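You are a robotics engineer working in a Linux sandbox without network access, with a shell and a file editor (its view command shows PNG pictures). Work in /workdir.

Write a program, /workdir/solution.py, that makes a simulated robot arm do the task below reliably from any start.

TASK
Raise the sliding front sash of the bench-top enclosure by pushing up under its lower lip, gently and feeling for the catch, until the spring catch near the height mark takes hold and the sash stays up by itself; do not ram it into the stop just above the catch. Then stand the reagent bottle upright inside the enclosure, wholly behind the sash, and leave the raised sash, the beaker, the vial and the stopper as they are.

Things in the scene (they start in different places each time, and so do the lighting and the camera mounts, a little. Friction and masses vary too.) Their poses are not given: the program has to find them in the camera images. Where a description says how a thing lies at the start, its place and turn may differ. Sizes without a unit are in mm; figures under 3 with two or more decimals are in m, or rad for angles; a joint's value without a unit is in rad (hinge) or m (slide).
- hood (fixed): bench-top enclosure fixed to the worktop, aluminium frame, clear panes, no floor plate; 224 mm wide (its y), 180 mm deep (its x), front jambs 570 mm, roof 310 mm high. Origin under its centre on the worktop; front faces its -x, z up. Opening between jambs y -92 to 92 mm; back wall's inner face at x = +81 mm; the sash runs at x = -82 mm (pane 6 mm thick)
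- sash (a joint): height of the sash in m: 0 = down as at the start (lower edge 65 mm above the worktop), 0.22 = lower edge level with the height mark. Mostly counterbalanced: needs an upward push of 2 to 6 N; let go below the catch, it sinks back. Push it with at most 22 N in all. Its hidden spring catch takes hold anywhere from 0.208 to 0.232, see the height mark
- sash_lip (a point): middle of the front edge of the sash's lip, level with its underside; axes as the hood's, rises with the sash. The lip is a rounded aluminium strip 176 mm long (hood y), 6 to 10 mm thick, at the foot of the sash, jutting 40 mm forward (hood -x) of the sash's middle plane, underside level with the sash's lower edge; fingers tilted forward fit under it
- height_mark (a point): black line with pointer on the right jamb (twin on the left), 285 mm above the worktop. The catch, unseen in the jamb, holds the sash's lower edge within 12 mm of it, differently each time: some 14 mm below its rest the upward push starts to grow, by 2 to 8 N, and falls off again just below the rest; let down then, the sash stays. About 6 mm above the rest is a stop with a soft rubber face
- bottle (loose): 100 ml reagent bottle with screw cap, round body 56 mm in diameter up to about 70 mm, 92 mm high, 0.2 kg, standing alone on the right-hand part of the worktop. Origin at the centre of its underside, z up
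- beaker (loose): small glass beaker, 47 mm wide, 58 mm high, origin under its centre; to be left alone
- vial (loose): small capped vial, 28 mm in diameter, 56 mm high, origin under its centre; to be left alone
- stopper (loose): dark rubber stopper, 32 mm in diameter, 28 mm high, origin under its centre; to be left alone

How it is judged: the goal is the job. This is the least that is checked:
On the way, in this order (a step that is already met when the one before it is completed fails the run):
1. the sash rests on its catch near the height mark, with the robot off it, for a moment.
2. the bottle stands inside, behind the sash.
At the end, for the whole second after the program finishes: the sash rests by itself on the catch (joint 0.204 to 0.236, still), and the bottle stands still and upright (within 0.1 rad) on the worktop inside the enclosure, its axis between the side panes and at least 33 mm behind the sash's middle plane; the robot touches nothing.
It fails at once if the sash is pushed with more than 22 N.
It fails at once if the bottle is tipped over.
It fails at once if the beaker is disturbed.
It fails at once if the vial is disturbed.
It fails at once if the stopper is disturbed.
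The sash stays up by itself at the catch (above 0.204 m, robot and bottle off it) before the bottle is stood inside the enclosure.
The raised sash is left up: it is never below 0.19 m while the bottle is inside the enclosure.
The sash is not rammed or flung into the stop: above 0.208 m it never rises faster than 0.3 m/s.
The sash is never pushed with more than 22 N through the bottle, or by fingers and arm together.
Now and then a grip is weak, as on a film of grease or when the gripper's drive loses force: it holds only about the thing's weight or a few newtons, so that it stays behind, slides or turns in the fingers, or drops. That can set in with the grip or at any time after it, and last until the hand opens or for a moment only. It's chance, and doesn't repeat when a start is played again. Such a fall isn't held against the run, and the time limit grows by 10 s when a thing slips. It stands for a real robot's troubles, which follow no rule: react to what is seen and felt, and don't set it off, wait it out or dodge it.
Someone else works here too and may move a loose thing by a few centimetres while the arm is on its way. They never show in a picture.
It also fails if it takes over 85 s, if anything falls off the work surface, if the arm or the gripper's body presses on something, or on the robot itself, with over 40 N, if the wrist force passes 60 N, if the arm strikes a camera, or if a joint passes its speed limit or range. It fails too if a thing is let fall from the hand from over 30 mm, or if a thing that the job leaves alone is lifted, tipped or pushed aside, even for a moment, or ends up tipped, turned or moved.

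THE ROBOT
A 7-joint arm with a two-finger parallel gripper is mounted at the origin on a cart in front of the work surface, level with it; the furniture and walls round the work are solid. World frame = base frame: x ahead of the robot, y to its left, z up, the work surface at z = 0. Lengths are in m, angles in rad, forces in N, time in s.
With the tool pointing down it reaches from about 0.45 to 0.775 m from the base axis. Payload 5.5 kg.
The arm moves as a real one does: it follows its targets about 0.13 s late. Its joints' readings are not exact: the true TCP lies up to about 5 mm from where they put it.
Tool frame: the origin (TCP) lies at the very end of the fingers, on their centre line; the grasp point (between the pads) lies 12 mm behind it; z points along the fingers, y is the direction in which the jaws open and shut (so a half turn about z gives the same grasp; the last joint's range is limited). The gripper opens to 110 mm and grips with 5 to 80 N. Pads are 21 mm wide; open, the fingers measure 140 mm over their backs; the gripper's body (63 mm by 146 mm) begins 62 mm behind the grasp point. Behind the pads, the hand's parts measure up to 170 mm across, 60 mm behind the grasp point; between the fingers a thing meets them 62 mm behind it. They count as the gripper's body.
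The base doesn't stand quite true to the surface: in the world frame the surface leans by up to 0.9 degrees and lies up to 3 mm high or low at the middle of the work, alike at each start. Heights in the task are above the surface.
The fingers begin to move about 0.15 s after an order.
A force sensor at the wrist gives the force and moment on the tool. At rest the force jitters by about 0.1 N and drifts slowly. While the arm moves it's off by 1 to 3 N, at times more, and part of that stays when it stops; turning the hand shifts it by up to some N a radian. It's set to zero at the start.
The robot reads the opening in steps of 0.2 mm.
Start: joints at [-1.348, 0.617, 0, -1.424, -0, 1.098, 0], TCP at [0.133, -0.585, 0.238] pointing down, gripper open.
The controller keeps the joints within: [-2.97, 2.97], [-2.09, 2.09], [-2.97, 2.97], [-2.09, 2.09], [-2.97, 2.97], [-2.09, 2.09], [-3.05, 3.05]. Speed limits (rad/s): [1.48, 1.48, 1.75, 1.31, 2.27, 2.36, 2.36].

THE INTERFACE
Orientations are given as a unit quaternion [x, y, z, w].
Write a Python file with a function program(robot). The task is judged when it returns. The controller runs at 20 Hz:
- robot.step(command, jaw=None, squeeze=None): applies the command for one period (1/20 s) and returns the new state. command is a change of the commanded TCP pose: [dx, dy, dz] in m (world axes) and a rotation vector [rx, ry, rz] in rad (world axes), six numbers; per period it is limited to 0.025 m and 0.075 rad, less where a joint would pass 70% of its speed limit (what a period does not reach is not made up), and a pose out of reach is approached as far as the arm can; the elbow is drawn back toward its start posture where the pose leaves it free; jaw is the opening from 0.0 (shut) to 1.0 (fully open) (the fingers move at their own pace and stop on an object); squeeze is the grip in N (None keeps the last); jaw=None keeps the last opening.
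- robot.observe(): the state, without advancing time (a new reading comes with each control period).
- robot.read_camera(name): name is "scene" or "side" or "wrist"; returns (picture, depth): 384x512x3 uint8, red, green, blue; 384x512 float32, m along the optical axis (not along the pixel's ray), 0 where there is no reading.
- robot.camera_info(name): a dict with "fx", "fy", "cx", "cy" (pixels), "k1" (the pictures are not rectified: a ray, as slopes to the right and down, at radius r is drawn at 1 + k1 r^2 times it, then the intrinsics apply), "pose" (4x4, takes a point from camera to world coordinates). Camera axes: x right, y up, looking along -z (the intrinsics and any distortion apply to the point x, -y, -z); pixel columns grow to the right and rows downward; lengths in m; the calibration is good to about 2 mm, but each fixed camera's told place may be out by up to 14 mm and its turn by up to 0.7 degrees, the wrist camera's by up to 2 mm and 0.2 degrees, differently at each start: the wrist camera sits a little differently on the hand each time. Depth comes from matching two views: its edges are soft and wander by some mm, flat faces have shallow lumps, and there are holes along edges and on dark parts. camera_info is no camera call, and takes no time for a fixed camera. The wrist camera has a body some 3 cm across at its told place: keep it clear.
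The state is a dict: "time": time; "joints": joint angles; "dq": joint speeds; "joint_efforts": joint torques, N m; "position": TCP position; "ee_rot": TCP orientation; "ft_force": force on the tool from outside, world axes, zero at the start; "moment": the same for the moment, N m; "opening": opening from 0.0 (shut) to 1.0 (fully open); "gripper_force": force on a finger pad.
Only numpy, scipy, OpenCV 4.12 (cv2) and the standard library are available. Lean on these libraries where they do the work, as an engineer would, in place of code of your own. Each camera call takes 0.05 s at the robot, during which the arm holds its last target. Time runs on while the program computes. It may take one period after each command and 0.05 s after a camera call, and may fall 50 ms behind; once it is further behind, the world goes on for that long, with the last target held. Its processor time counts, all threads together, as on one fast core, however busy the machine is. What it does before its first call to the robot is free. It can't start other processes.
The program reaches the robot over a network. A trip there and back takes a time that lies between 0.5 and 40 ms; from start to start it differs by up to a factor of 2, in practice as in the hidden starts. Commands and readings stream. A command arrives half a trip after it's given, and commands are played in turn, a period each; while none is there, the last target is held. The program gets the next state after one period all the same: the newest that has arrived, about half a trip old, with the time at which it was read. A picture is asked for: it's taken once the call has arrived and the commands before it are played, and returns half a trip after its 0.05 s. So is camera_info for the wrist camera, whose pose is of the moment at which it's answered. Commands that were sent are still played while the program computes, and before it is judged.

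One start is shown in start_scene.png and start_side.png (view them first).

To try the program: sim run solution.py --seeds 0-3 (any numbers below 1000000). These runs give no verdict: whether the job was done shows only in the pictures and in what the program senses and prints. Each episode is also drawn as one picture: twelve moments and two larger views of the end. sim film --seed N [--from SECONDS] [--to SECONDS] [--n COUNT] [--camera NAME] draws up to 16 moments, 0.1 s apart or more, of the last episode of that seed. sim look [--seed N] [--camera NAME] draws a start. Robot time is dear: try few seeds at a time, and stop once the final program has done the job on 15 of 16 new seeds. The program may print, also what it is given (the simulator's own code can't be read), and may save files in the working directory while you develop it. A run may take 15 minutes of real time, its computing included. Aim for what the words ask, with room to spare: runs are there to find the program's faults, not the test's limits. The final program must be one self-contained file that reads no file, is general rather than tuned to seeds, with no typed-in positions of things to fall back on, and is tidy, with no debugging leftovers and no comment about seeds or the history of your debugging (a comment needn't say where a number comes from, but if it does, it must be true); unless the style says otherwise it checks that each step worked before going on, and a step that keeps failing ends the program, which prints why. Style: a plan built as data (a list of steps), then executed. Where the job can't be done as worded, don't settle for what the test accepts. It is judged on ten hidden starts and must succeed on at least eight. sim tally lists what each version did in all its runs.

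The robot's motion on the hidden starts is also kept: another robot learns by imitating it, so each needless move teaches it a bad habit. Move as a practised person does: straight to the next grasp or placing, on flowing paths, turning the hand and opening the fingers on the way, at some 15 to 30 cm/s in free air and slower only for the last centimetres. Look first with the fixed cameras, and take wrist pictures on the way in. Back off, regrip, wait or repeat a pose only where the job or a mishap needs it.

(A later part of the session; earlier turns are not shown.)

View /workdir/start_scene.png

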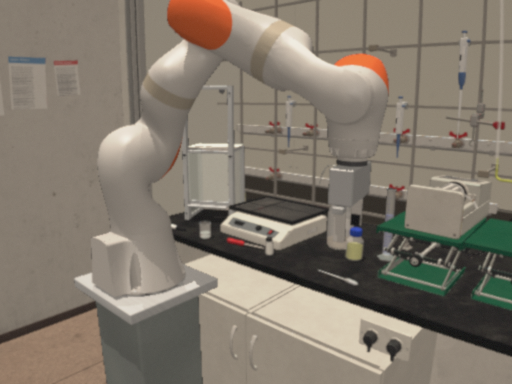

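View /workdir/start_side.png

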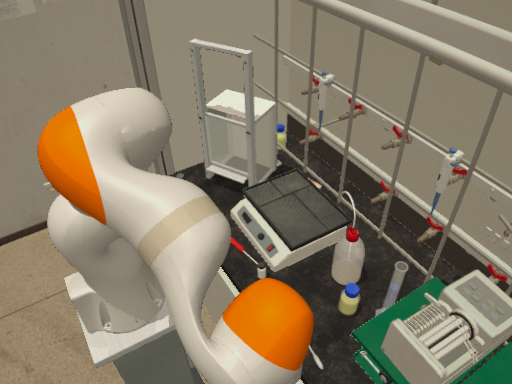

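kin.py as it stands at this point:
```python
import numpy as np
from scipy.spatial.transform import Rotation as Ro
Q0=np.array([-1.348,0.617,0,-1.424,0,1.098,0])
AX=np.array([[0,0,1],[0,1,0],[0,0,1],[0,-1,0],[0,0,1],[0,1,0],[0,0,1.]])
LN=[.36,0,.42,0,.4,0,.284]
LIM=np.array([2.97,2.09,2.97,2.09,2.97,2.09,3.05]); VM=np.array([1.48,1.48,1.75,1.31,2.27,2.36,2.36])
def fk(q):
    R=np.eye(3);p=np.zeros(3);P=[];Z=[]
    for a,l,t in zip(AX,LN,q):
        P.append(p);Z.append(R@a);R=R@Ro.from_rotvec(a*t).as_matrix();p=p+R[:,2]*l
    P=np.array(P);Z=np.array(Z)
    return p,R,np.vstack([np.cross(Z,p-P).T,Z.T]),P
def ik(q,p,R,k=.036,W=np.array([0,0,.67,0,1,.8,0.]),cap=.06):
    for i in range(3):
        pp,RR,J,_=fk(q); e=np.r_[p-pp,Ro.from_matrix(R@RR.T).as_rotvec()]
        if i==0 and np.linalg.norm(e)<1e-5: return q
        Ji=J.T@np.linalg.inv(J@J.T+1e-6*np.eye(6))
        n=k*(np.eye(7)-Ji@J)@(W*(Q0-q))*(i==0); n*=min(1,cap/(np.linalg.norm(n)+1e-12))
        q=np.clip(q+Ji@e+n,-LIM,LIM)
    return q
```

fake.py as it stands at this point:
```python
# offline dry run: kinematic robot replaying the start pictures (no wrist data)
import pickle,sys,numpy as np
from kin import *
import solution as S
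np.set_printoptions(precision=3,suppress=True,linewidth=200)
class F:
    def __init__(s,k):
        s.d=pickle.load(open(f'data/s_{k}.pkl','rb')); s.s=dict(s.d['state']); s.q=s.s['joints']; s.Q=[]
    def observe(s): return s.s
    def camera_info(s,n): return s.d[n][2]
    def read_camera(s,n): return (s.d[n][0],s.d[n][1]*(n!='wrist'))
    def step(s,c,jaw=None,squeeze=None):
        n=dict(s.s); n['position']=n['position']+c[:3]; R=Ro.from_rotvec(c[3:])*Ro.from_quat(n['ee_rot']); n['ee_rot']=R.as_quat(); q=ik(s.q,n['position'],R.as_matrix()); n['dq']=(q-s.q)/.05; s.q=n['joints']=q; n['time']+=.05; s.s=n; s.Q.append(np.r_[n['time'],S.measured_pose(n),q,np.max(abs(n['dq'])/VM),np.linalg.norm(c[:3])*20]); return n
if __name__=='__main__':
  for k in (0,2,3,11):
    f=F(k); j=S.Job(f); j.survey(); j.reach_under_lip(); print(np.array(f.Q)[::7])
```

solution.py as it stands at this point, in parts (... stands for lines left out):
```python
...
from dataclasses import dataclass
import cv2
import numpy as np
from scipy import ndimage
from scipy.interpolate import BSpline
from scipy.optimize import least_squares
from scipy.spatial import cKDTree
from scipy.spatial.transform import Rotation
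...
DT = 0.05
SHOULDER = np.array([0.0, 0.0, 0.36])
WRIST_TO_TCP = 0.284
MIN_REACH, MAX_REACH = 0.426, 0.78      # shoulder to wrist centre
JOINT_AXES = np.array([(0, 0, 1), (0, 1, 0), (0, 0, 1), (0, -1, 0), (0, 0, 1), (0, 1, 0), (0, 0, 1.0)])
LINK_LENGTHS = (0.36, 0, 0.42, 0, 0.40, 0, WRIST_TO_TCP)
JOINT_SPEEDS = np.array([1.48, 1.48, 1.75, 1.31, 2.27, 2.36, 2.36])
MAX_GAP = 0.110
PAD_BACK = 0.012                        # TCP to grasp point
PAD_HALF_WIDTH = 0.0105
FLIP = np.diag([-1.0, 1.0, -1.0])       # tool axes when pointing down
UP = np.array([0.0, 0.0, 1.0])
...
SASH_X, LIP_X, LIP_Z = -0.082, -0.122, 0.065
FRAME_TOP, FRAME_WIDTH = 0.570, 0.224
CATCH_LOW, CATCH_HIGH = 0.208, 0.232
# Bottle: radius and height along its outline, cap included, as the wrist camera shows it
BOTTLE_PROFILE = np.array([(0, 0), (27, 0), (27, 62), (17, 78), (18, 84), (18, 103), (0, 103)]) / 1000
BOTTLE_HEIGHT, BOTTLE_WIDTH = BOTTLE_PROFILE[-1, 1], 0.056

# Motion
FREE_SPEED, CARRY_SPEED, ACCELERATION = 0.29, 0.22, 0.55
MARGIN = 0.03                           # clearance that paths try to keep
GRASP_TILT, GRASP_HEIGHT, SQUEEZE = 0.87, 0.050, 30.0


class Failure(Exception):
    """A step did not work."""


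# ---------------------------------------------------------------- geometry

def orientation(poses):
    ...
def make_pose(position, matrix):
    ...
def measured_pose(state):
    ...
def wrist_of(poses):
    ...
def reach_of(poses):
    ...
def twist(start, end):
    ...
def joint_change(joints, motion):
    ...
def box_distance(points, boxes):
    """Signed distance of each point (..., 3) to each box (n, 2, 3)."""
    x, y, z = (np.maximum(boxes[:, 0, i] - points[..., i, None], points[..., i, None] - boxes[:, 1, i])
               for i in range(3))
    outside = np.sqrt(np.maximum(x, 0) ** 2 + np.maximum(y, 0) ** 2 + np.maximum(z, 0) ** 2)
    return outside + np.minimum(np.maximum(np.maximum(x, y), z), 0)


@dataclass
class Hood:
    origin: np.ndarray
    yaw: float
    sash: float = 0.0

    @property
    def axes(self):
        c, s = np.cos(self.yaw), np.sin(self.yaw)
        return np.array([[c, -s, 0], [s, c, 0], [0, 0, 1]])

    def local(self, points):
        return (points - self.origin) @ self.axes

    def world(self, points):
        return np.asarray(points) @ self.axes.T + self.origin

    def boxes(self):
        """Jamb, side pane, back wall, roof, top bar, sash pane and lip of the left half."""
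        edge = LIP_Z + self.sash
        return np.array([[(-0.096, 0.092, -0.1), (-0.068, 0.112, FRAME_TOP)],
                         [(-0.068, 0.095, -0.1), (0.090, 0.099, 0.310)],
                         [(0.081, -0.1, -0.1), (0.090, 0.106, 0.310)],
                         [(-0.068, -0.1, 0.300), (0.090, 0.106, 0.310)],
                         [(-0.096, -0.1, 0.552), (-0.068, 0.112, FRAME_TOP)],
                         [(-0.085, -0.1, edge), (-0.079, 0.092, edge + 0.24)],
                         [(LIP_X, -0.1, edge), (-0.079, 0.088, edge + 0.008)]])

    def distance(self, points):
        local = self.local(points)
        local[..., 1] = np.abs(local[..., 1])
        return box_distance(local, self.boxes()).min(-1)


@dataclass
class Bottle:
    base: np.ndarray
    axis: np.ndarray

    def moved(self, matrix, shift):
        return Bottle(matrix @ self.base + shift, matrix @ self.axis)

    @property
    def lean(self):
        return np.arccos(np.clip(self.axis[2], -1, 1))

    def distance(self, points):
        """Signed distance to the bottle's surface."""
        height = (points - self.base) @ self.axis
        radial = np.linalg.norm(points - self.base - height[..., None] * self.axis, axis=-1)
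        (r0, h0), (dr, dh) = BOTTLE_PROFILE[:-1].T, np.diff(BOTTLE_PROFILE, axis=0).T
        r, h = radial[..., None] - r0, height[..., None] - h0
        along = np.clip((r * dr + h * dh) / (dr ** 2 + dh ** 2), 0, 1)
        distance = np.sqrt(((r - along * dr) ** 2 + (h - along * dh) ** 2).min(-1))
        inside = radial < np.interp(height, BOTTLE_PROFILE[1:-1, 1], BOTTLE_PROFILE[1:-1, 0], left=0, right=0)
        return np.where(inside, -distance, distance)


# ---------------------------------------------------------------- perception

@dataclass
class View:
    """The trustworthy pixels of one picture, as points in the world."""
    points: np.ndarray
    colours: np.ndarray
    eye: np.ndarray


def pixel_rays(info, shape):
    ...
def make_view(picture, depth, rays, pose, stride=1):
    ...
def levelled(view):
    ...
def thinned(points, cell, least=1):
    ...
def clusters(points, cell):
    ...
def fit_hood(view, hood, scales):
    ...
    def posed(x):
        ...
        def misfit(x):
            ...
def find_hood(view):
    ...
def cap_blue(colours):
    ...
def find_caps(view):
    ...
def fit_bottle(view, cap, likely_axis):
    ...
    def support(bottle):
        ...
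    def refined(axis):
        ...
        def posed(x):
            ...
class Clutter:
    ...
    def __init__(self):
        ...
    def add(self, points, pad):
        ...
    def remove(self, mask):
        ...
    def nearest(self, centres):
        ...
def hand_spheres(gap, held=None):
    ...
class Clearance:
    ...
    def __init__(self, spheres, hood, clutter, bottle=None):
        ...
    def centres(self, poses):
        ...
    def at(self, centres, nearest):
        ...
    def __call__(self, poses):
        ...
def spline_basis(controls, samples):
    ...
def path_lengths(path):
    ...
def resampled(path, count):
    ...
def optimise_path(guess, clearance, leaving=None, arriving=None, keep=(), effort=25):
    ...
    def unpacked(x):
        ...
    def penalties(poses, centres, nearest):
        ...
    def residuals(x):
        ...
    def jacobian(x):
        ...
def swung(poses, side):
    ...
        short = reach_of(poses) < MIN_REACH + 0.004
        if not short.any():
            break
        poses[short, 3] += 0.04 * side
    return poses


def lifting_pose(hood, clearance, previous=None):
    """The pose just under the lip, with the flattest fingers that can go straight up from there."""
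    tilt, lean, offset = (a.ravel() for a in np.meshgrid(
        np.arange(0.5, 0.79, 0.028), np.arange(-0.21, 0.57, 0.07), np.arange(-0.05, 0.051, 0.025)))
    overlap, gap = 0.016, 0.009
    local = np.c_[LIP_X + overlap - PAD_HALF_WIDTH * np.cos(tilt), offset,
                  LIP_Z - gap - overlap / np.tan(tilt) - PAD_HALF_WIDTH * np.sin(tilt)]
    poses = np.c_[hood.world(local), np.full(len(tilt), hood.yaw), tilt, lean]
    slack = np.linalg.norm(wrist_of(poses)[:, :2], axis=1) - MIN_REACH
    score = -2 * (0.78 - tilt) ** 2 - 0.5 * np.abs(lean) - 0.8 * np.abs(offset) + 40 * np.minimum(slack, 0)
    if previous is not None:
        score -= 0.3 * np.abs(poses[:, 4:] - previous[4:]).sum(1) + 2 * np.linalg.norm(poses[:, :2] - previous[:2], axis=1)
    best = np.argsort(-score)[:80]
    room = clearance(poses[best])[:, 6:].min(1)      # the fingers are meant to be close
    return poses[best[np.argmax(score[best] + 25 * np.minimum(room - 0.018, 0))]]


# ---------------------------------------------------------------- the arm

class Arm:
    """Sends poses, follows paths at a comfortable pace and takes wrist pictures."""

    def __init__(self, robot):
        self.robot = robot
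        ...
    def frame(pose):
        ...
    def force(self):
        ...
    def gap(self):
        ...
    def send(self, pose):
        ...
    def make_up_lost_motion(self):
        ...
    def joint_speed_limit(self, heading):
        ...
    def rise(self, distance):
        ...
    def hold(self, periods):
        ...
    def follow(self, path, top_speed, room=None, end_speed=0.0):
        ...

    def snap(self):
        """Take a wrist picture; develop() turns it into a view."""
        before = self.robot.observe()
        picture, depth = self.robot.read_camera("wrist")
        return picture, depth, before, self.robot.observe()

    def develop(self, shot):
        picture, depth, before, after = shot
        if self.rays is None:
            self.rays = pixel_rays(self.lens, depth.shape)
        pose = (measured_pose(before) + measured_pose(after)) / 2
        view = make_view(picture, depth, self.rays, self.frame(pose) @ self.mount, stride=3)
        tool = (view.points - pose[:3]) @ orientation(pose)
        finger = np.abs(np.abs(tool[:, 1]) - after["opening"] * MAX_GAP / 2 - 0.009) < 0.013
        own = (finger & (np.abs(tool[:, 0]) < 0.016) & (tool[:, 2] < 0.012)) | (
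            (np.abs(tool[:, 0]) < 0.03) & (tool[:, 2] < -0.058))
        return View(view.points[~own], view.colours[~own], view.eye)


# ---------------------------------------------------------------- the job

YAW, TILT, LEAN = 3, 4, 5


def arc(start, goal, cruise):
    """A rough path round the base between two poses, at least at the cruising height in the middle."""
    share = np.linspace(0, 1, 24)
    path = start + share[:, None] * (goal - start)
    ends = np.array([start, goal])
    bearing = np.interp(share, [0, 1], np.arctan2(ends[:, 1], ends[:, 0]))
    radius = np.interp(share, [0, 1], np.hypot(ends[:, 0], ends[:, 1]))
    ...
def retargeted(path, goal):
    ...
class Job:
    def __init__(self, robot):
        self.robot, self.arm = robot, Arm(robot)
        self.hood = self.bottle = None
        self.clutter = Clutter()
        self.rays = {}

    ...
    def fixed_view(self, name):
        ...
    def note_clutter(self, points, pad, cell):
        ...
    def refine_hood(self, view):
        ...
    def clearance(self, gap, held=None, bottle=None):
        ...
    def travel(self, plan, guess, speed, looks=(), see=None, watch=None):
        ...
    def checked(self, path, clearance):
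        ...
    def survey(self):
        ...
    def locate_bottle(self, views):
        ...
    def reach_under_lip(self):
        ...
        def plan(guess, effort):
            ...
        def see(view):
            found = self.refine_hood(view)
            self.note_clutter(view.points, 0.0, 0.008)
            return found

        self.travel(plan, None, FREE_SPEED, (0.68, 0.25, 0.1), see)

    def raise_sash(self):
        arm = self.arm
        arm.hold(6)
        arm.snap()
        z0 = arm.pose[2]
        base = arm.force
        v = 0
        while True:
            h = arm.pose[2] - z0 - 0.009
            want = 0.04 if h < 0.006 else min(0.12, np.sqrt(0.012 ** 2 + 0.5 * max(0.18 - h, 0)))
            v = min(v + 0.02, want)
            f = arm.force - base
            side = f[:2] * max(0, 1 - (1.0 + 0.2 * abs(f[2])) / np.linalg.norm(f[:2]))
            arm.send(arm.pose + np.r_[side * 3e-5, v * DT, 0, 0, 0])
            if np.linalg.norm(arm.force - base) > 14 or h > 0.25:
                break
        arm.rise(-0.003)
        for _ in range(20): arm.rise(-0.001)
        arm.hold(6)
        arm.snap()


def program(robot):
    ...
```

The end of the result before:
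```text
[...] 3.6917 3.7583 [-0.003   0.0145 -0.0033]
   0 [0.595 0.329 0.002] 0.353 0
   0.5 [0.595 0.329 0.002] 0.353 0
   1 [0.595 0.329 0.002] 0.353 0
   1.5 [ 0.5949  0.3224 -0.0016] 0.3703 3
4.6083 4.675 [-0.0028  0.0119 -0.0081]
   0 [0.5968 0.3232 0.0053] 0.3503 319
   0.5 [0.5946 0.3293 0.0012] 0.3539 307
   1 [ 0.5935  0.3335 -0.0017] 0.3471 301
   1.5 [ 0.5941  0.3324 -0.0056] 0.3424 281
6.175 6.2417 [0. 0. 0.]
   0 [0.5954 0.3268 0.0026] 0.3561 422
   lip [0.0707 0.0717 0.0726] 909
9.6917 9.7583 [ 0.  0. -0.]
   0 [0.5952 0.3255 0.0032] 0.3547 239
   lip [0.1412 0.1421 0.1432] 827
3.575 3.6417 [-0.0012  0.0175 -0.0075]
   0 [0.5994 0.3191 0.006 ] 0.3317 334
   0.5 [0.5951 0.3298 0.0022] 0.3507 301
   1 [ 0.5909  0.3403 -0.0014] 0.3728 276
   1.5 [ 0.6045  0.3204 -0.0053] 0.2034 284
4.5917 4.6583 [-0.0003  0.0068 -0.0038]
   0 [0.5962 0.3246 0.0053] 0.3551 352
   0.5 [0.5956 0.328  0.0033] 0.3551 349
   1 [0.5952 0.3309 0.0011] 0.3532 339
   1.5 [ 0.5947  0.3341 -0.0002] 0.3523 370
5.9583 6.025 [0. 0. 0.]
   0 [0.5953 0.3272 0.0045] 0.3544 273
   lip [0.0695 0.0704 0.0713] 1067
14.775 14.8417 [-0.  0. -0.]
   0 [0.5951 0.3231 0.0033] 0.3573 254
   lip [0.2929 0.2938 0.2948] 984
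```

```bash
cd /workdir; python3 - <<'E'
s=open('base.py').read()
s=s.replace('''        pose = (measured_pose(before) + measured_pose(after)) / 2
''','''        share = np.clip(1 - 0.042 / max(after["time"] - before["time"], DT), 0, 1)    # when it was exposed
        pose = measured_pose(before)
        pose = pose + share * (measured_pose(after) - pose)
''').replace("return View(view.points[~own], view.colours[~own], view.eye)","return View(view.points[~own], view.colours[~own], view.eye, pose)")
s=s.replace('''    eye: np.ndarray
''','''    eye: np.ndarray
    hand: np.ndarray = None     # for a wrist picture, the hand's pose
''')
s=s.replace('''    def moved(self, matrix, shift):
        return Bottle(matrix @ self.base + shift, matrix @ self.axis)
''','''    def from_tool(self, pose):
        matrix = orientation(pose)
        return Bottle(matrix @ self.base + pose[:3], matrix @ self.axis)

    def to_tool(self, pose):
        matrix = orientation(pose)
        return Bottle((self.base - pose[:3]) @ matrix, self.axis @ matrix)

    @property
    def top(self):
        return self.base + BOTTLE_HEIGHT * self.axis
''')
a=s.index('def lifting_pose'); b=s.index('# ---------------------------------------------------------------- the arm')
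s=s[:a]+'''def grid(*ranges):
    return (values.ravel() for values in np.meshgrid(*ranges))


def best_pose(poses, score, clearance, wanted_room, previous):
    """The pose with the best score, less what it lacks in room and how far it is from the previous choice."""
    if previous is not None:
        score = score - np.abs(poses - previous) @ [2, 2, 0, 0.3, 0.3, 0.3]
    best = np.argsort(-score)[:70]
    room = clearance(poses[best])[:, FINGER_SPHERES:].min(1)
    return poses[best[np.argmax(score[best] + 30 * np.minimum(room - wanted_room, 0))]]


def lifting_pose(hood, clearance, previous):
    """The pose just under the lip, with well tilted fingers that can go straight up from there."""
    tilt, lean, offset = grid(np.arange(0.5, 0.79, 0.028), np.arange(-0.21, 0.57, 0.07), np.arange(-0.05, 0.051, 0.025))
    overlap, below = 0.017, 0.006
    local = np.c_[LIP_X + overlap - PAD_HALF_WIDTH * np.cos(tilt), offset,
                  LIP_Z - below - overlap / np.tan(tilt) - PAD_HALF_WIDTH * np.sin(tilt)]
    poses = np.c_[hood.world(local), np.full(len(tilt), hood.yaw), tilt, lean]
    slack = np.linalg.norm(wrist_of(poses)[:, :2], axis=1) - MIN_REACH
    score = -2 * (0.78 - tilt) ** 2 - 0.5 * np.abs(lean) - 0.8 * np.abs(offset) + 40 * np.minimum(slack, 0)
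    return best_pose(poses, score, clearance, 0.018, previous)


def usual_grip():
    """The bottle in tool axes when it is held by its body with the hand tilted."""
    axis = UP @ orientation(np.array([0, 0, 0, 0, GRASP_TILT, 0]))
    return Bottle(-PAD_BACK * UP - GRASP_HEIGHT * axis, axis)


def standing_poses(grip, bases, yaws):
    """Hand poses, at these yaws, in which the gripped bottle stands upright on these points."""
    poses = np.zeros((len(yaws), 6))
    x, y, z = grip.axis
    poses[:, YAW], poses[:, TILT], poses[:, LEAN] = yaws, np.arctan2(-x, np.hypot(y, z)), np.arctan2(-y, -z)
    poses[:, :3] = bases - orientation(poses) @ grip.base
    return poses


def grasp_pose(bottle, hood, clearance, previous):
    """The grasp nearest to straight ahead that is in reach, by preference with the wrist toward the enclosure."""
    bearing = np.arctan2(bottle.base[1], bottle.base[0])
    swing = np.arange(-1.7, 1.71, 0.05)
    poses = standing_poses(usual_grip(), bottle.base, bearing + swing)
    reach = reach_of(poses)
    score = 40 * np.minimum(np.minimum(reach - MIN_REACH - 0.012, MAX_REACH - reach), 0) - 0.2 * np.abs(swing + 0.9)
    return best_pose(poses, score, clearance, 0.02, previous)


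def placing_pose(grip, hood, clearance, previous):
    """The pose that holds the bottle just over the worktop, well behind the sash."""
    depth, offset, swing = grid(np.arange(-0.026, 0.025, 0.005), (-0.01, 0, 0.01), np.arange(-0.15, 0.151, 0.05))
    poses = standing_poses(grip, hood.world(np.c_[depth, offset, np.full(len(depth), HOVER)]), hood.yaw + swing)
    score = 40 * np.minimum(reach_of(poses) - MIN_REACH - 0.002, 0) - 3 * np.abs(depth + 0.016) - 3 * np.abs(offset) - 0.3 * np.abs(swing)
    return best_pose(poses, score, clearance, 0.017, previous)


'''+s[b:]
s=s.replace('''FLIP = np''','''FINGER_SPHERES = 6                      # the first spheres of the hand's model
YAW, TILT, LEAN = 3, 4, 5               # places in a pose
FLIP = np''')
s=s.replace('''0.87, 0.050, 30.0
''','''0.87, 0.050, 30.0
GRASP_GAP, RELEASE_GAP = 0.090, 0.080
HOVER = 0.010                           # the bottle's height before it is let down
''')
open('base.py','w').write(s)

s=open('job.py').read()
s=s.replace("YAW, TILT, LEAN = 3, 4, 5\n\n\n","")
s=s.replace("self.hood = self.bottle = None","self.hood = self.bottle = self.grip = None")
a=s.index('    def raise_sash')
s=s[:a]+'''    def slide(self, speed, zero):
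        """One period up or down, giving way sideways so that the fingers don't wedge against the sash."""
        force = self.arm.force - zero
        sideways = np.linalg.norm(force[:2]) + 1e-9
        give = 3e-5 * force[:2] * max(0.0, 1 - (1.0 + 0.2 * abs(force[2])) / sideways)
        self.arm.send(self.arm.pose + np.r_[give, speed * DT, 0, 0, 0])
        return self.arm.force - zero

    def lift_sash(self):
        """Push the sash up briskly to just below where the catch can begin."""
        arm = self.arm
        arm.hold(2)
        self.zero, start = arm.force, arm.pose[2]
        self.lip_level, touched, speed = start + 0.011, False, 0.0
        while (left := FEEL_FROM - (arm.pose[2] - self.lip_level)) > 0:
            wanted = np.sqrt(FEEL_SPEED ** 2 + 0.6 * left) if touched or arm.pose[2] > start + 0.022 else 0.045
            speed = min(speed + 0.025, wanted, LIFT_SPEED)
            force = self.slide(speed, self.zero)
            if not touched and force[2] < -1.8 and arm.state["position"][2] < start + 0.022:
                self.lip_level, touched = arm.state["position"][2] - 0.001, True
            if np.linalg.norm(force) > MAX_PUSH:
                arm.send(measured_pose(arm.state) - [0, 0, 0.004, 0, 0, 0])
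                raise Failure("the sash is stuck")
        DBG('touched', touched, self.lip_level - start)

    def catch_sash(self):
        """Creep up until the push has grown and fallen off again, let down, and see that the sash stays."""
        arm, pushes, peak, onset, end = self.arm, [], 0.0, None, CATCH_HIGH + 0.014
        while (height := arm.state["position"][2] - self.lip_level) < end:
            force = self.slide(FEEL_SPEED, self.zero)
            if np.linalg.norm(force) > MAX_PUSH:
                break
            pushes.append(-force[2])
            if len(pushes) < 7:
                continue
            if onset is None:
                plain = np.median(pushes[2:])
            extra = np.mean(pushes[-3:]) - plain
            peak = max(peak, extra)
            if onset is None and extra > 1.0:
                onset = height
            elif onset is not None and extra < 0.3 * peak:
                if height - onset < 0.005:
                    onset, peak = None, 0.0
                else:
                    end = min(end, height + 0.0015)
            if extra > 9.5:
                break
        DBG('catch', onset, height, peak, plain)
        arm.send(np.r_[arm.pose[:2], arm.state["position"][2], arm.pose[3:]])
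        for speed in (0.02, 0.04, 0.06, 0.06, 0.06, 0.06, 0.04, 0.02):
            self.slide(-speed, self.zero)
        view = arm.look()
        local = self.hood.local(view.points)
        lip = local[(np.abs(local[:, 0] - LIP_X - 0.021) < 0.007) & (np.abs(local[:, 1]) < 0.07) & (local[:, 2] > 0.04), 2]
        if len(lip) < 30:
            raise Failure("the sash's lip is not to be seen")
        self.hood.sash = np.median(lip) - LIP_Z - 0.006
        DBG('sash', self.hood.sash, view.hand[2] - self.lip_level)
        if self.hood.sash < max(CATCH_LOW - 0.008, view.hand[2] - self.lip_level + 0.005):
            raise Failure("the sash did not stay up")

    def see_bottle(self, view):
        """Update the standing bottle from a wrist view."""
        caps = [cap for cap in find_caps(view) if len(cap) > 15]
        if not caps:
            return False
        cap = min(caps, key=lambda cap: np.linalg.norm(cap.mean(0) - self.bottle.top))
        bottle, support = fit_bottle(view, cap, self.bottle.axis)
        if support < 40:
            return False
        self.bottle = Bottle(bottle.top - BOTTLE_HEIGHT * UP, UP) if bottle.lean < 0.25 else bottle
        self.clutter.remove(self.bottle.distance(self.clutter.points) < 0.012)
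        return True

    def reach_for_bottle(self):
        arm, goal, start = self.arm, None, self.arm.pose.copy()
        if self.bottle is None:
            raise Failure("the bottle is not to be seen")

        def plan(guess, effort):
            nonlocal goal
            clearance = self.clearance(GRASP_GAP, bottle=self.bottle)
            goal = grasp_pose(self.bottle, self.hood, self.clearance(GRASP_GAP), goal)
            if guess is None:
                guess = arc(arm.pose, goal, 0.2)
                guess[1:-1, :3] -= np.interp(np.linspace(0, 1, len(guess)), [0, 0.1, 0.4, 1], [0, 0.05, 0, 0])[1:-1, None] * self.hood.axes[:, 0]
                guess[1:-1] = swung(guess[1:-1], -1)
            return self.checked(optimise_path(retargeted(guess, goal), clearance, arm.heading, effort=effort), clearance)

        def see(view):
            found = self.see_bottle(view)
            self.note_clutter(view.points, 0.0, 0.008)
            return found

        def open_when_clear(left):
            if np.linalg.norm(arm.pose[:3] - start[:3]) > 0.1:
                arm.jaw = GRASP_GAP / MAX_GAP

        self.travel(plan, None, FREE_SPEED, (0.32, 0.15, 0.05), see, open_when_clear)

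    def grasp_bottle(self):
        arm = self.arm
        arm.jaw, arm.squeeze = 0.0, SQUEEZE
        gaps = []
        while len(gaps) < 6 or (gaps[-2] - gaps[-1] > 0.0005 and len(gaps) < 30):
            arm.hold(1)
            gaps.append(arm.gap)
        if abs(arm.gap - BOTTLE_WIDTH) > 0.008:
            raise Failure("the fingers missed the bottle")
        self.grip = self.bottle.to_tool(arm.pose)
        self.grip.base[1] = 0.0
        self.bottle = None

    def see_grip(self, view):
        expected = self.grip.from_tool(view.hand)
        caps = [cap for cap in find_caps(view) if len(cap) > 15]
        if not caps:
            raise Failure("the bottle has gone from the hand")
        cap = min(caps, key=lambda cap: np.linalg.norm(cap.mean(0) - expected.top))
        bottle, _ = fit_bottle(view, cap, expected.axis)
        grip = bottle.to_tool(view.hand)
        DBG('grip', grip.top - self.grip.top, grip.axis - self.grip.axis)
        self.grip = grip

    def carry_bottle_in(self):
        arm, goal = self.arm, None
        rising, sinking = np.r_[UP, 0, 0, 0], np.r_[-UP, 0, 0, 0]

        def plan(guess, effort):
            nonlocal goal
            clearance = self.clearance(BOTTLE_WIDTH, held=self.grip)
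            goal = placing_pose(self.grip, self.hood, clearance, goal)
            leaving = arm.heading
            if guess is None:
                door = goal.copy()
                door[:3] = self.hood.world([-0.15, -0.06, 0.11])
                guess, leaving = np.vstack([arc(arm.pose, door, 0.18), goal]), rising
                guess[1:-1] = swung(guess[1:-1], -1)
            path = optimise_path(retargeted(guess, goal), clearance, leaving, keep=(TILT, LEAN), effort=effort)
            return self.checked(path, clearance)

        def see(view):
            self.see_grip(view)
            apart = self.grip.from_tool(view.hand).distance(view.points) > 0.012
            view = View(view.points[apart], view.colours[apart], view.eye)
            self.note_clutter(view.points, 0.0, 0.008)
            return self.refine_hood(view)

        def feel(left):
            if abs(arm.gap - BOTTLE_WIDTH) > 0.008:
                raise Failure("the bottle has slipped")

        self.travel(plan, None, CARRY_SPEED, (9, 0.7, 0.5, 0.3, 0.16, 0.06), see, feel)

    def set_bottle_down(self):
        arm = self.arm
        arm.hold(1)
        zero, start = arm.force, arm.pose[2]
        while arm.force[2] - zero[2] < 2.5:
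            if arm.pose[2] < start - HOVER - 0.012:
                raise Failure("the worktop was not felt")
            arm.rise(-DT * (0.025 if arm.pose[2] > start - HOVER + 0.003 else 0.01))
        DBG('down', arm.state["position"][2] - start)
        arm.send(np.r_[arm.pose[:2], arm.state["position"][2], arm.pose[3:]])
        self.bottle, self.grip = self.grip.from_tool(arm.pose), None
        arm.jaw = RELEASE_GAP / MAX_GAP
        for _ in range(30):
            arm.hold(1)
            if arm.gap > BOTTLE_WIDTH + 0.012:
                return
        raise Failure("the fingers do not open")

    def withdraw(self):
        arm = self.arm
        goal = swung([np.r_[self.hood.world([-0.135, -0.01, 0.1]), self.hood.yaw, 0.55, 0]], -1)[0]
        clearance = self.clearance(RELEASE_GAP, bottle=self.bottle)
        self.travel(lambda guess, effort: self.checked(optimise_path(guess, clearance), clearance),
                    np.array([arm.pose, goal]), CARRY_SPEED)
        arm.hold(2)
        if not self.see_bottle(arm.look()):
            raise Failure("the bottle is not to be seen")
        DBG('final', self.hood.local(self.bottle.base), self.bottle.lean)


def program(robot):
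    job = Job(robot)
    for step in (job.survey, job.reach_under_lip, job.lift_sash, job.catch_sash, job.reach_for_bottle, job.grasp_bottle,
                 job.carry_bottle_in, job.set_bottle_down, job.withdraw):
        DBG(step.__name__)
        step()
'''
open('job.py','w').write(s)
s=open('base.py').read()
s=s.replace('''GRASP_GAP, RELEASE''','''LIFT_SPEED, FEEL_SPEED, MAX_PUSH = 0.15, 0.022, 16.5
FEEL_FROM = CATCH_LOW - 0.024           # the catch is felt from some 14 mm below its rest
GRASP_GAP, RELEASE''')
s=s.replace('''    def develop(self, shot):''','''    def look(self):
        return self.develop(self.snap())

    def develop(self, shot):''')
open('base.py','w').write(s)
E
cat base.py job.py > solution.py
cat > fake.py <<'E'
# offline dry run of the motions: kinematic robot with lag, start pictures only
import pickle,sys,numpy as np,time
from kin import *
import solution as S
S.DBG=lambda *a:None
np.set_printoptions(precision=3,suppress=True,linewidth=200)
class F:
    def __init__(s,k):
        s.d=pickle.load(open(f'data/s_{k}.pkl','rb')); s.s=dict(s.d['state']); s.q=s.s['joints']; s.Q=[]; s.p,s.R=fk(s.q)[:2]; s.u=[s.q,s.q]
    def observe(s): return s.s
    def camera_info(s,n): return s.d[n][2]
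    def read_camera(s,n): return (s.d[n][0],s.d[n][1]*(n!='wrist'))
    def step(s,c,jaw=None,squeeze=None):
        n=dict(s.s); s.p=s.p+c[:3]; s.R=Ro.from_rotvec(c[3:]).as_matrix()@s.R; q=ik(s.q,s.p,s.R); f=np.max(abs(q-s.q)/VM/.05)
        if f>.7: q=s.q+(q-s.q)*.7/f
        s.q=q; s.p,s.R=fk(q)[:2]; m=n['joints']+.47*(.75*s.u[-2]+.25*s.u[-1]-n['joints']); s.u.append(q); n['dq']=(m-n['joints'])*20; n['joints']=m
        p,R=fk(m)[:2]; n['position']=p; n['ee_rot']=Ro.from_matrix(R).as_quat(); n['time']+=.05; n['opening']=.056/.11; s.s=n
        s.Q.append(np.r_[n['time'],S.measured_pose(n),q,f,np.linalg.norm(c[:3])*20]); return n
def run(k,verbose=False,shift=(0,0)):
    f=F(k); j=S.Job(f); j.survey(); j.see_grip=lambda v:None; j.see_bottle=lambda v:True
    j.clutter.pads[:]=.002; j.bottle.base[:2]+=shift
    oc=j.checked
    def checked(p,c):
        r=c(p); i=r.min(1).argmin(); o.append(f'room {r.min():.3f}@{i}/{r[i].argmin()} reach {S.reach_of(p).min():.3f} len {S.path_lengths(p)[-1]:.2f}'); return p,r.min(1)
    j.checked=checked
    def lift():
        for _ in range(30): j.arm.rise(.205/30)
        j.arm.hold(4); j.hood.sash=.21
    def down():
        j.arm.rise(-.01); j.bottle,j.grip=j.grip.from_tool(j.arm.pose),None
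    print('seed',k,j.hood.origin,j.hood.yaw,j.bottle.base)
    for st in (j.reach_under_lip,lift,j.reach_for_bottle,j.grasp_bottle,j.carry_bottle_in,down,j.withdraw):
        o=[]; n=len(f.Q); st(); Q=np.array(f.Q[n:])
        if o: print(f'  {st.__name__:17s} {len(Q)*.05:.1f}s',o[0],j.arm.pose[3:],'qmax',abs(Q[:,7:14]).max(0)[[0,1,2,4,6]],'f %.2f'%Q[:,14].max())
        if o and verbose: print(Q[::6])
if __name__=='__main__':
    for k in range(12): run(k)
    run(0,True)
E
OMP_NUM_THREADS=1 python3 fake.py
```

```text
seed 0 [0.591 0.329 0.001] 0.3424119862672919 [ 0.43  -0.289  0.   ]
  reach_under_lip   4.7s room 0.004@119/1 reach 0.426 len 1.06 [0.342 0.584 0.   ] qmax [1.347 0.878 0.424 0.464 0.732] f 0.60
  reach_for_bottle  3.9s room 0.008@0/1 reach 0.426 len 0.73 [-1.891  0.87   0.   ] qmax [1.443 1.25  0.971 0.217 1.892] f 0.50
  carry_bottle_in   4.5s room 0.015@114/8 reach 0.426 len 0.87 [0.342 0.87  0.   ] qmax [1.604 1.256 1.023 0.455 1.895] f 0.37
  withdraw          1.8s room 0.010@1/3 reach 0.426 len 0.21 [-0.098  0.55   0.   ] qmax [1.316 1.237 0.878 0.348 1.232] f 0.44
seed 1 [0.616 0.329 0.   ] 0.3745894966177937 [ 0.469 -0.266  0.   ]
  reach_under_lip   4.5s room 0.004@119/1 reach 0.426 len 1.04 [0.375 0.612 0.   ] qmax [1.347 0.862 0.325 0.382 0.486] f 0.60
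  reach_for_bottle  6.5s room 0.008@0/4 reach 0.426 len 1.11 [0.284 0.87  0.   ] qmax [1.677 1.289 1.033 0.885 1.203] f 0.59
  carry_bottle_in   6.1s room 0.015@116/8 reach 0.426 len 1.19 [0.375 0.87  0.   ] qmax [1.652 1.285 0.964 1.693 0.948] f 0.57
  withdraw          1.7s room 0.010@1/3 reach 0.426 len 0.19 [0.095 0.55  0.   ] qmax [1.055 0.955 0.51  0.736 0.163] f 0.62
seed 2 [0.578 0.321 0.002] 0.5346732467632259 [ 0.521 -0.361  0.   ]
  reach_under_lip   4.7s room 0.003@119/1 reach 0.426 len 1.08 [0.535 0.724 0.56 ] qmax [1.346 0.983 0.31  1.649 2.363] f 0.61
  reach_for_bottle  4.2s room -0.008@0/3 reach 0.426 len 0.78 [-1.056  0.87   0.   ] qmax [1.274 1.296 1.039 1.221 1.827] f 0.42
  carry_bottle_in   5.2s room 0.013@112/8 reach 0.426 len 0.97 [0.535 0.87  0.   ] qmax [1.604 1.267 1.121 0.43  1.655] f 0.40
  withdraw          2.0s room 0.008@119/26 reach 0.426 len 0.29 [-0.265  0.55   0.   ] qmax [1.299 1.094 0.72  0.483 1.062] f 0.43
seed 3 [0.602 0.357 0.001] 0.6669558772304384 [ 0.506 -0.325  0.   ]
  reach_under_lip   4.7s room 0.004@119/1 reach 0.426 len 1.12 [0.667 0.612 0.   ] qmax [1.346 0.841 0.392 0.203 0.315] f 0.53
  reach_for_bottle  4.7s room 0.008@0/1 reach 0.426 len 0.86 [-1.27  0.87  0.  ] qmax [1.137 1.269 0.92  0.218 1.283] f 0.56
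  carry_bottle_in   4.8s room 0.015@114/8 reach 0.426 len 0.93 [0.667 0.87  0.   ] qmax [1.482 1.265 1.08  0.54  1.284] f 0.37
  withdraw          1.9s room 0.010@1/3 reach 0.426 len 0.23 [0.147 0.55  0.   ] qmax [0.958 1.032 0.473 0.509 0.682] f 0.40
seed 4 [0.603 0.338 0.001] 0.37273754403438847 [ 0.451 -0.314  0.   ]
  reach_under_lip   4.9s room 0.003@119/1 reach 0.426 len 1.10 [0.373 0.64  0.   ] qmax [1.347 0.878 0.366 0.276 0.433] f 0.61
  reach_for_bottle  4.2s room 0.008@0/1 reach 0.426 len 0.80 [-1.509  0.87   0.   ] qmax [1.547 1.289 1.055 0.18  1.515] f 0.52
  carry_bottle_in   4.5s room 0.015@115/8 reach 0.426 len 0.87 [0.373 0.87  0.   ] qmax [1.595 1.286 1.105 0.353 1.56 ] f 0.35
  withdraw          1.8s room 0.010@1/3 reach 0.426 len 0.19 [0.053 0.55  0.   ] qmax [1.215 1.158 0.753 0.295 1.028] f 0.47
seed 5 [0.608 0.358 0.001] 0.44485533173244 [ 0.422 -0.275  0.   ]
  reach_under_lip   4.7s room 0.004@119/1 reach 0.425 len 1.08 [0.445 0.612 0.   ] qmax [1.346 0.845 0.312 0.345 0.341] f 0.59
  reach_for_bottle  4.5s room 0.008@0/1 reach 0.426 len 0.80 [-1.927  0.87   0.   ] qmax [1.411 1.259 1.102 0.129 1.888] f 0.54
  carry_bottle_in   4.5s room 0.013@0/19 reach 0.426 len 0.85 [0.445 0.87  0.   ] qmax [1.559 1.253 1.026 0.453 1.892] f 0.37
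  withdraw          1.7s room 0.010@1/3 reach 0.426 len 0.17 [0.245 0.55  0.   ] qmax [1.191 1.184 0.782 0.39  1.091] f 0.46
seed 6 [0.555 0.323 0.002] 0.45552689282820374 [ 0.461 -0.387  0.   ]
  reach_under_lip   5.4s room 0.003@119/1 reach 0.425 len 1.23 [0.456 0.724 0.49 ] qmax [1.513 1.056 0.584 1.389 2.316] f 0.62
  reach_for_bottle  4.1s room -0.006@0/3 reach 0.426 len 0.81 [-1.599  0.87   0.   ] qmax [1.511 1.263 0.884 1.013 1.78 ] f 0.46
  carry_bottle_in   5.6s room 0.008@63/13 reach 0.426 len 1.01 [ 0.456  0.87  -0.   ] qmax [1.628 1.26  1.072 0.366 1.841] f 0.35
  withdraw          2.1s room 0.008@119/26 reach 0.426 len 0.31 [-0.384  0.55   0.   ] qmax [1.405 1.159 0.793 0.462 1.292] f 0.35
seed 7 [0.596 0.373 0.001] 0.4178430340389535 [ 0.506 -0.325  0.   ]
  reach_under_lip   5.2s room 0.003@119/1 reach 0.426 len 1.20 [0.418 0.696 0.   ] qmax [1.346 0.917 0.42  0.34  0.528] f 0.60
  reach_for_bottle  4.0s room 0.007@0/1 reach 0.426 len 0.85 [-1.12  0.87  0.  ] qmax [1.628 1.202 1.023 0.212 1.03 ] f 0.53
  carry_bottle_in   4.7s room 0.015@115/8 reach 0.426 len 0.89 [0.418 0.87  0.   ] qmax [1.622 1.199 1.127 0.282 1.314] f 0.41
  withdraw          1.7s room 0.010@1/3 reach 0.426 len 0.18 [0.218 0.55  0.   ] qmax [1.199 1.115 0.662 0.233 0.888] f 0.45
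seed 8 [0.587 0.35  0.   ] 0.6097695200984019 [ 0.418 -0.311  0.   ]
  reach_under_lip   4.7s room 0.004@119/4 reach 0.425 len 1.11 [ 0.61   0.556 -0.07 ] qmax [1.346 0.844 0.402 0.174 0.307] f 0.39
  reach_for_bottle  4.6s room 0.007@0/2 reach 0.426 len 0.89 [-1.789  0.87   0.   ] qmax [1.046 1.226 0.96  0.451 1.911] f 0.57
  carry_bottle_in   4.9s room 0.014@113/8 reach 0.426 len 0.95 [0.61 0.87 0.  ] qmax [1.556 1.223 1.024 0.509 1.911] f 0.35
  withdraw          2.0s room 0.009@119/26 reach 0.426 len 0.26 [-0.07  0.55  0.  ] qmax [1.192 1.129 0.711 0.475 0.93 ] f 0.42
seed 9 [ 0.611  0.342 -0.   ] 0.6210717301763689 [ 0.394 -0.263  0.   ]
  reach_under_lip   4.9s room 0.004@119/1 reach 0.426 len 1.14 [0.621 0.584 0.   ] qmax [1.346 0.828 0.362 0.228 0.225] f 0.53
  reach_for_bottle  4.7s room 0.008@0/4 reach 0.426 len 0.86 [-2.038  0.87   0.   ] qmax [1.303 1.223 1.076 0.223 1.995] f 0.55
  carry_bottle_in   4.7s room 0.015@113/8 reach 0.426 len 0.89 [0.621 0.87  0.   ] qmax [1.495 1.218 1.028 0.568 1.999] f 0.36
  withdraw          1.9s room 0.010@1/3 reach 0.426 len 0.23 [0.141 0.55  0.   ] qmax [0.997 1.128 0.688 0.534 0.92 ] f 0.42
seed 10 [ 0.588  0.349 -0.001] 0.3909050884735004 [ 0.401 -0.299  0.   ]
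  reach_under_lip   4.8s room 0.004@119/1 reach 0.426 len 1.07 [0.391 0.612 0.   ] qmax [1.347 0.886 0.405 0.425 0.631] f 0.61
  reach_for_bottle  3.9s room 0.008@0/1 reach 0.426 len 0.81 [-1.641  0.87   0.   ] qmax [1.549 1.273 1.074 0.135 1.679] f 0.51
  carry_bottle_in   4.7s room 0.015@114/8 reach 0.426 len 0.90 [0.391 0.87  0.   ] qmax [1.64  1.269 1.084 0.387 1.742] f 0.35
  withdraw          1.8s room 0.010@1/3 reach 0.426 len 0.20 [-0.009  0.55   0.   ] qmax [1.292 1.202 0.817 0.322 1.128] f 0.47
seed 11 [0.533 0.337 0.003] 0.34990278225577254 [ 0.526 -0.364  0.   ]
  reach_under_lip   5.2s room 0.004@119/1 reach 0.425 len 1.20 [0.35 0.78 0.49] qmax [1.417 1.01  0.361 1.287 2.265] f 0.61
  reach_for_bottle  4.8s room -0.007@0/3 reach 0.426 len 0.87 [-0.556  0.87   0.   ] qmax [1.521 0.96  0.69  0.989 1.855] f 0.56
  carry_bottle_in   6.0s room 0.013@51/25 reach 0.425 len 1.05 [ 0.35  0.87 -0.  ] qmax [1.771 1.199 1.336 0.732 1.532] f 0.59
  withdraw          2.1s room 0.009@119/26 reach 0.426 len 0.28 [-0.37  0.55  0.  ] qmax [1.517 1.141 0.785 0.278 1.313] f 0.37
seed 0 [0.591 0.329 0.001] 0.3424119862672919 [ 0.43  -0.289  0.   ]
  reach_under_lip   4.7s room 0.004@119/1 reach 0.426 len 1.06 [0.342 0.584 0.   ] qmax [1.347 0.878 0.424 0.464 0.732] f 0.60
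[[ 0.25   0.133 -0.585  0.237 -1.348  0.002  0.    -1.347  0.616  0.001 -1.427 -0.001  1.097 -0.     0.043  0.027]
 [ 0.55   0.145 -0.574  0.235 -1.318  0.004  0.    -1.305  0.581  0.021 -1.498 -0.014  1.055 -0.004  0.267  0.192]
 [ 0.85   0.19  -0.533  0.228 -1.203  0.013  0.002 -1.207  0.521  0.064 -1.625 -0.042  0.977 -0.002  0.314  0.29 ]
 [ 1.15   0.251 -0.473  0.217 -1.041  0.026  0.004 -1.091  0.476  0.111 -1.732 -0.071  0.905  0.012  0.272  0.29 ]
 [ 1.45   0.308 -0.408  0.207 -0.873  0.038  0.008 -0.964  0.448  0.156 -1.815 -0.103  0.841  0.034  0.297  0.29 ]
 [ 1.75   0.359 -0.338  0.196 -0.699  0.05   0.013 -0.825  0.432  0.197 -1.883 -0.138  0.781  0.062  0.325  0.29 ]
 [ 2.05   0.4   -0.263  0.183 -0.52   0.061  0.021 -0.672  0.43   0.231 -1.94  -0.18   0.723  0.1    0.36   0.29 ]
 [ 2.35   0.429 -0.182  0.167 -0.338  0.069  0.032 -0.501  0.441  0.251 -1.989 -0.231  0.663  0.153  0.401  0.29 ]
 [ 2.65   0.445 -0.099  0.148 -0.157  0.077  0.044 -0.311  0.468  0.253 -2.028 -0.293  0.595  0.222  0.449  0.29 ]
 [ 2.95   0.452 -0.015  0.125  0.02   0.089  0.058 -0.098  0.514  0.23  -2.05  -0.36   0.52   0.306  0.499  0.29 ]
 [ 3.25   0.451  0.067  0.099  0.186  0.108  0.07   0.134  0.579  0.177 -2.047 -0.423  0.433  0.402  0.545  0.29 ]
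 [ 3.55   0.449  0.149  0.071  0.309  0.162  0.074  0.395  0.644  0.06  -2.044 -0.463  0.285  0.54   0.591  0.235]
 [ 3.85   0.447  0.214  0.05   0.345  0.26   0.063  0.651  0.699 -0.115 -2.05  -0.436  0.114  0.663  0.558  0.163]
 [ 4.15   0.449  0.262  0.037  0.341  0.369  0.043  0.888  0.773 -0.29  -2.045 -0.333 -0.05   0.722  0.519  0.164]
 [ 4.45   0.458  0.309  0.03   0.337  0.498  0.018  1.057  0.858 -0.409 -2.023 -0.201 -0.189  0.726  0.213  0.103]
 [ 4.75   0.465  0.334  0.028  0.341  0.571  0.003  1.083  0.877 -0.424 -2.014 -0.15  -0.22   0.699  0.051  0.015]]
  reach_for_bottle  3.9s room 0.008@0/1 reach 0.426 len 0.73 [-1.891  0.87   0.   ] qmax [1.443 1.25  0.971 0.217 1.892] f 0.50
[[ 6.6    0.467  0.338  0.232  0.342  0.584  0.     1.13   0.391 -0.476 -2.005 -0.168  0.245  0.548  0.117  0.027]
 [ 6.9    0.461  0.325  0.227  0.293  0.575  0.021  1.311  0.429 -0.662 -2.04  -0.212  0.287  0.736  0.493  0.162]
 [ 7.2    0.449  0.279  0.211  0.099  0.546  0.087  1.439  0.521 -0.832 -2.05  -0.2    0.417  0.974  0.291  0.229]
 [ 7.5    0.448  0.211  0.195 -0.18   0.54   0.147  1.41   0.608 -0.906 -2.05  -0.156  0.505  1.14   0.196  0.258]
 [ 7.8    0.457  0.135  0.183 -0.468  0.562  0.164  1.291  0.673 -0.939 -2.049 -0.11   0.541  1.248  0.318  0.278]
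 [ 8.1    0.465  0.052  0.173 -0.756  0.59   0.143  1.138  0.729 -0.959 -2.05  -0.07   0.538  1.336  0.361  0.29 ]
 [ 8.4    0.465 -0.034  0.162 -1.038  0.625  0.104  0.971  0.797 -0.969 -2.044 -0.032  0.523  1.421  0.382  0.29 ]
 [ 8.7    0.457 -0.118  0.147 -1.318  0.672  0.066  0.801  0.904 -0.97  -1.998  0.009  0.535  1.525  0.402  0.282]
 [ 9.     0.446 -0.199  0.125 -1.599  0.733  0.032  0.623  1.044 -0.951 -1.898  0.046  0.584  1.638  0.258  0.173]
 [ 9.3    0.438 -0.256  0.102 -1.799  0.797  0.013  0.529  1.148 -0.938 -1.81   0.046  0.64   1.738  0.197  0.127]
 [ 9.6    0.433 -0.281  0.077 -1.877  0.841  0.004  0.51   1.175 -0.922 -1.787  0.02   0.654  1.793  0.097  0.076]
 [ 9.9    0.433 -0.28   0.085 -1.894  0.848  0.003  0.485  1.185 -0.902 -1.78  -0.009  0.646  1.826  0.145  0.122]
 [10.2    0.429 -0.293  0.057 -1.894  0.863  0.001  0.455  1.246 -0.868 -1.765 -0.026  0.599  1.875  0.074  0.059]]
  carry_bottle_in   4.5s room 0.015@114/8 reach 0.426 len 0.87 [0.342 0.87  0.   ] qmax [1.604 1.256 1.023 0.455 1.895] f 0.37
[[10.75   0.427 -0.297  0.042 -1.891  0.87   0.     0.448  1.245 -0.857 -1.764 -0.047  0.596  1.894  0.055  0.027]
 [11.05   0.428 -0.295  0.058 -1.88   0.87  -0.     0.484  1.162 -0.88  -1.809 -0.103  0.599  1.876  0.279  0.192]
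 [11.35   0.441 -0.272  0.108 -1.758  0.87  -0.     0.619  1.035 -0.932 -1.91  -0.205  0.539  1.828  0.343  0.22 ]
 [11.65   0.462 -0.228  0.151 -1.553  0.87  -0.     0.777  0.936 -0.983 -1.99  -0.299  0.473  1.788  0.358  0.22 ]
 [11.95   0.483 -0.172  0.178 -1.353  0.87  -0.     0.932  0.879 -1.015 -2.034 -0.359  0.434  1.769  0.336  0.22 ]
 [12.25   0.498 -0.109  0.188 -1.192  0.87  -0.     1.071  0.866 -1.02  -2.05  -0.38   0.428  1.78   0.302  0.22 ]
 [12.55   0.503 -0.044  0.186 -1.073  0.87  -0.     1.201  0.871 -1.008 -2.05  -0.38   0.444  1.807  0.291  0.22 ]
 [12.85   0.499  0.022  0.182 -0.967  0.87  -0.     1.332  0.873 -0.997 -2.05  -0.383  0.463  1.833  0.294  0.22 ]
 [13.15   0.488  0.087  0.177 -0.851  0.87  -0.     1.454  0.889 -0.979 -2.05  -0.389  0.457  1.861  0.253  0.22 ]
 [13.45   0.475  0.149  0.16  -0.714  0.87  -0.     1.548  0.948 -0.95  -2.046 -0.397  0.389  1.889  0.183  0.22 ]
 [13.75   0.472  0.206  0.131 -0.532  0.871 -0.     1.601  1.041 -0.947 -2.045 -0.427  0.214  1.88   0.307  0.165]
 [14.05   0.49   0.245  0.108 -0.314  0.87  -0.001  1.594  1.128 -0.988 -2.05  -0.454 -0.034  1.801  0.37   0.134]
 [14.35   0.517  0.271  0.095 -0.094  0.869 -0.     1.537  1.197 -1.022 -2.041 -0.448 -0.292  1.658  0.351  0.129]
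 [14.65   0.546  0.296  0.083  0.126  0.869 -0.     1.429  1.242 -1.003 -1.987 -0.435 -0.507  1.484  0.274  0.146]
 [14.95   0.574  0.319  0.063  0.29   0.869  0.     1.33   1.252 -0.944 -1.922 -0.415 -0.587  1.348  0.159  0.053]]
  withdraw          1.8s room 0.010@1/3 reach 0.426 len 0.21 [-0.098  0.55   0.   ] qmax [1.316 1.237 0.878 0.348 1.232] f 0.44
[[15.3    0.584  0.327  0.052  0.34   0.87   0.     1.281  1.237 -0.878 -1.907 -0.348 -0.585  1.232  0.128  0.027]
 [15.6    0.569  0.321  0.043  0.334  0.865 -0.003  1.305  1.185 -0.837 -1.998 -0.275 -0.589  1.147  0.309  0.171]
 [15.9    0.533  0.305  0.043  0.286  0.827 -0.008  1.299  1.095 -0.779 -2.05  -0.254 -0.494  1.105  0.266  0.061]
 [16.2    0.514  0.293  0.052  0.163  0.743 -0.015  1.296  0.951 -0.717 -2.049 -0.217 -0.221  1.118  0.436  0.134]
 [16.5    0.483  0.281  0.072 -0.014  0.647 -0.001  1.302  0.821 -0.68  -2.05  -0.166  0.023  1.124  0.337  0.117]
 [16.8    0.468  0.275  0.095 -0.089  0.568 -0.     1.252  0.745 -0.636 -2.037 -0.166  0.115  1.088  0.032  0.011]]
```

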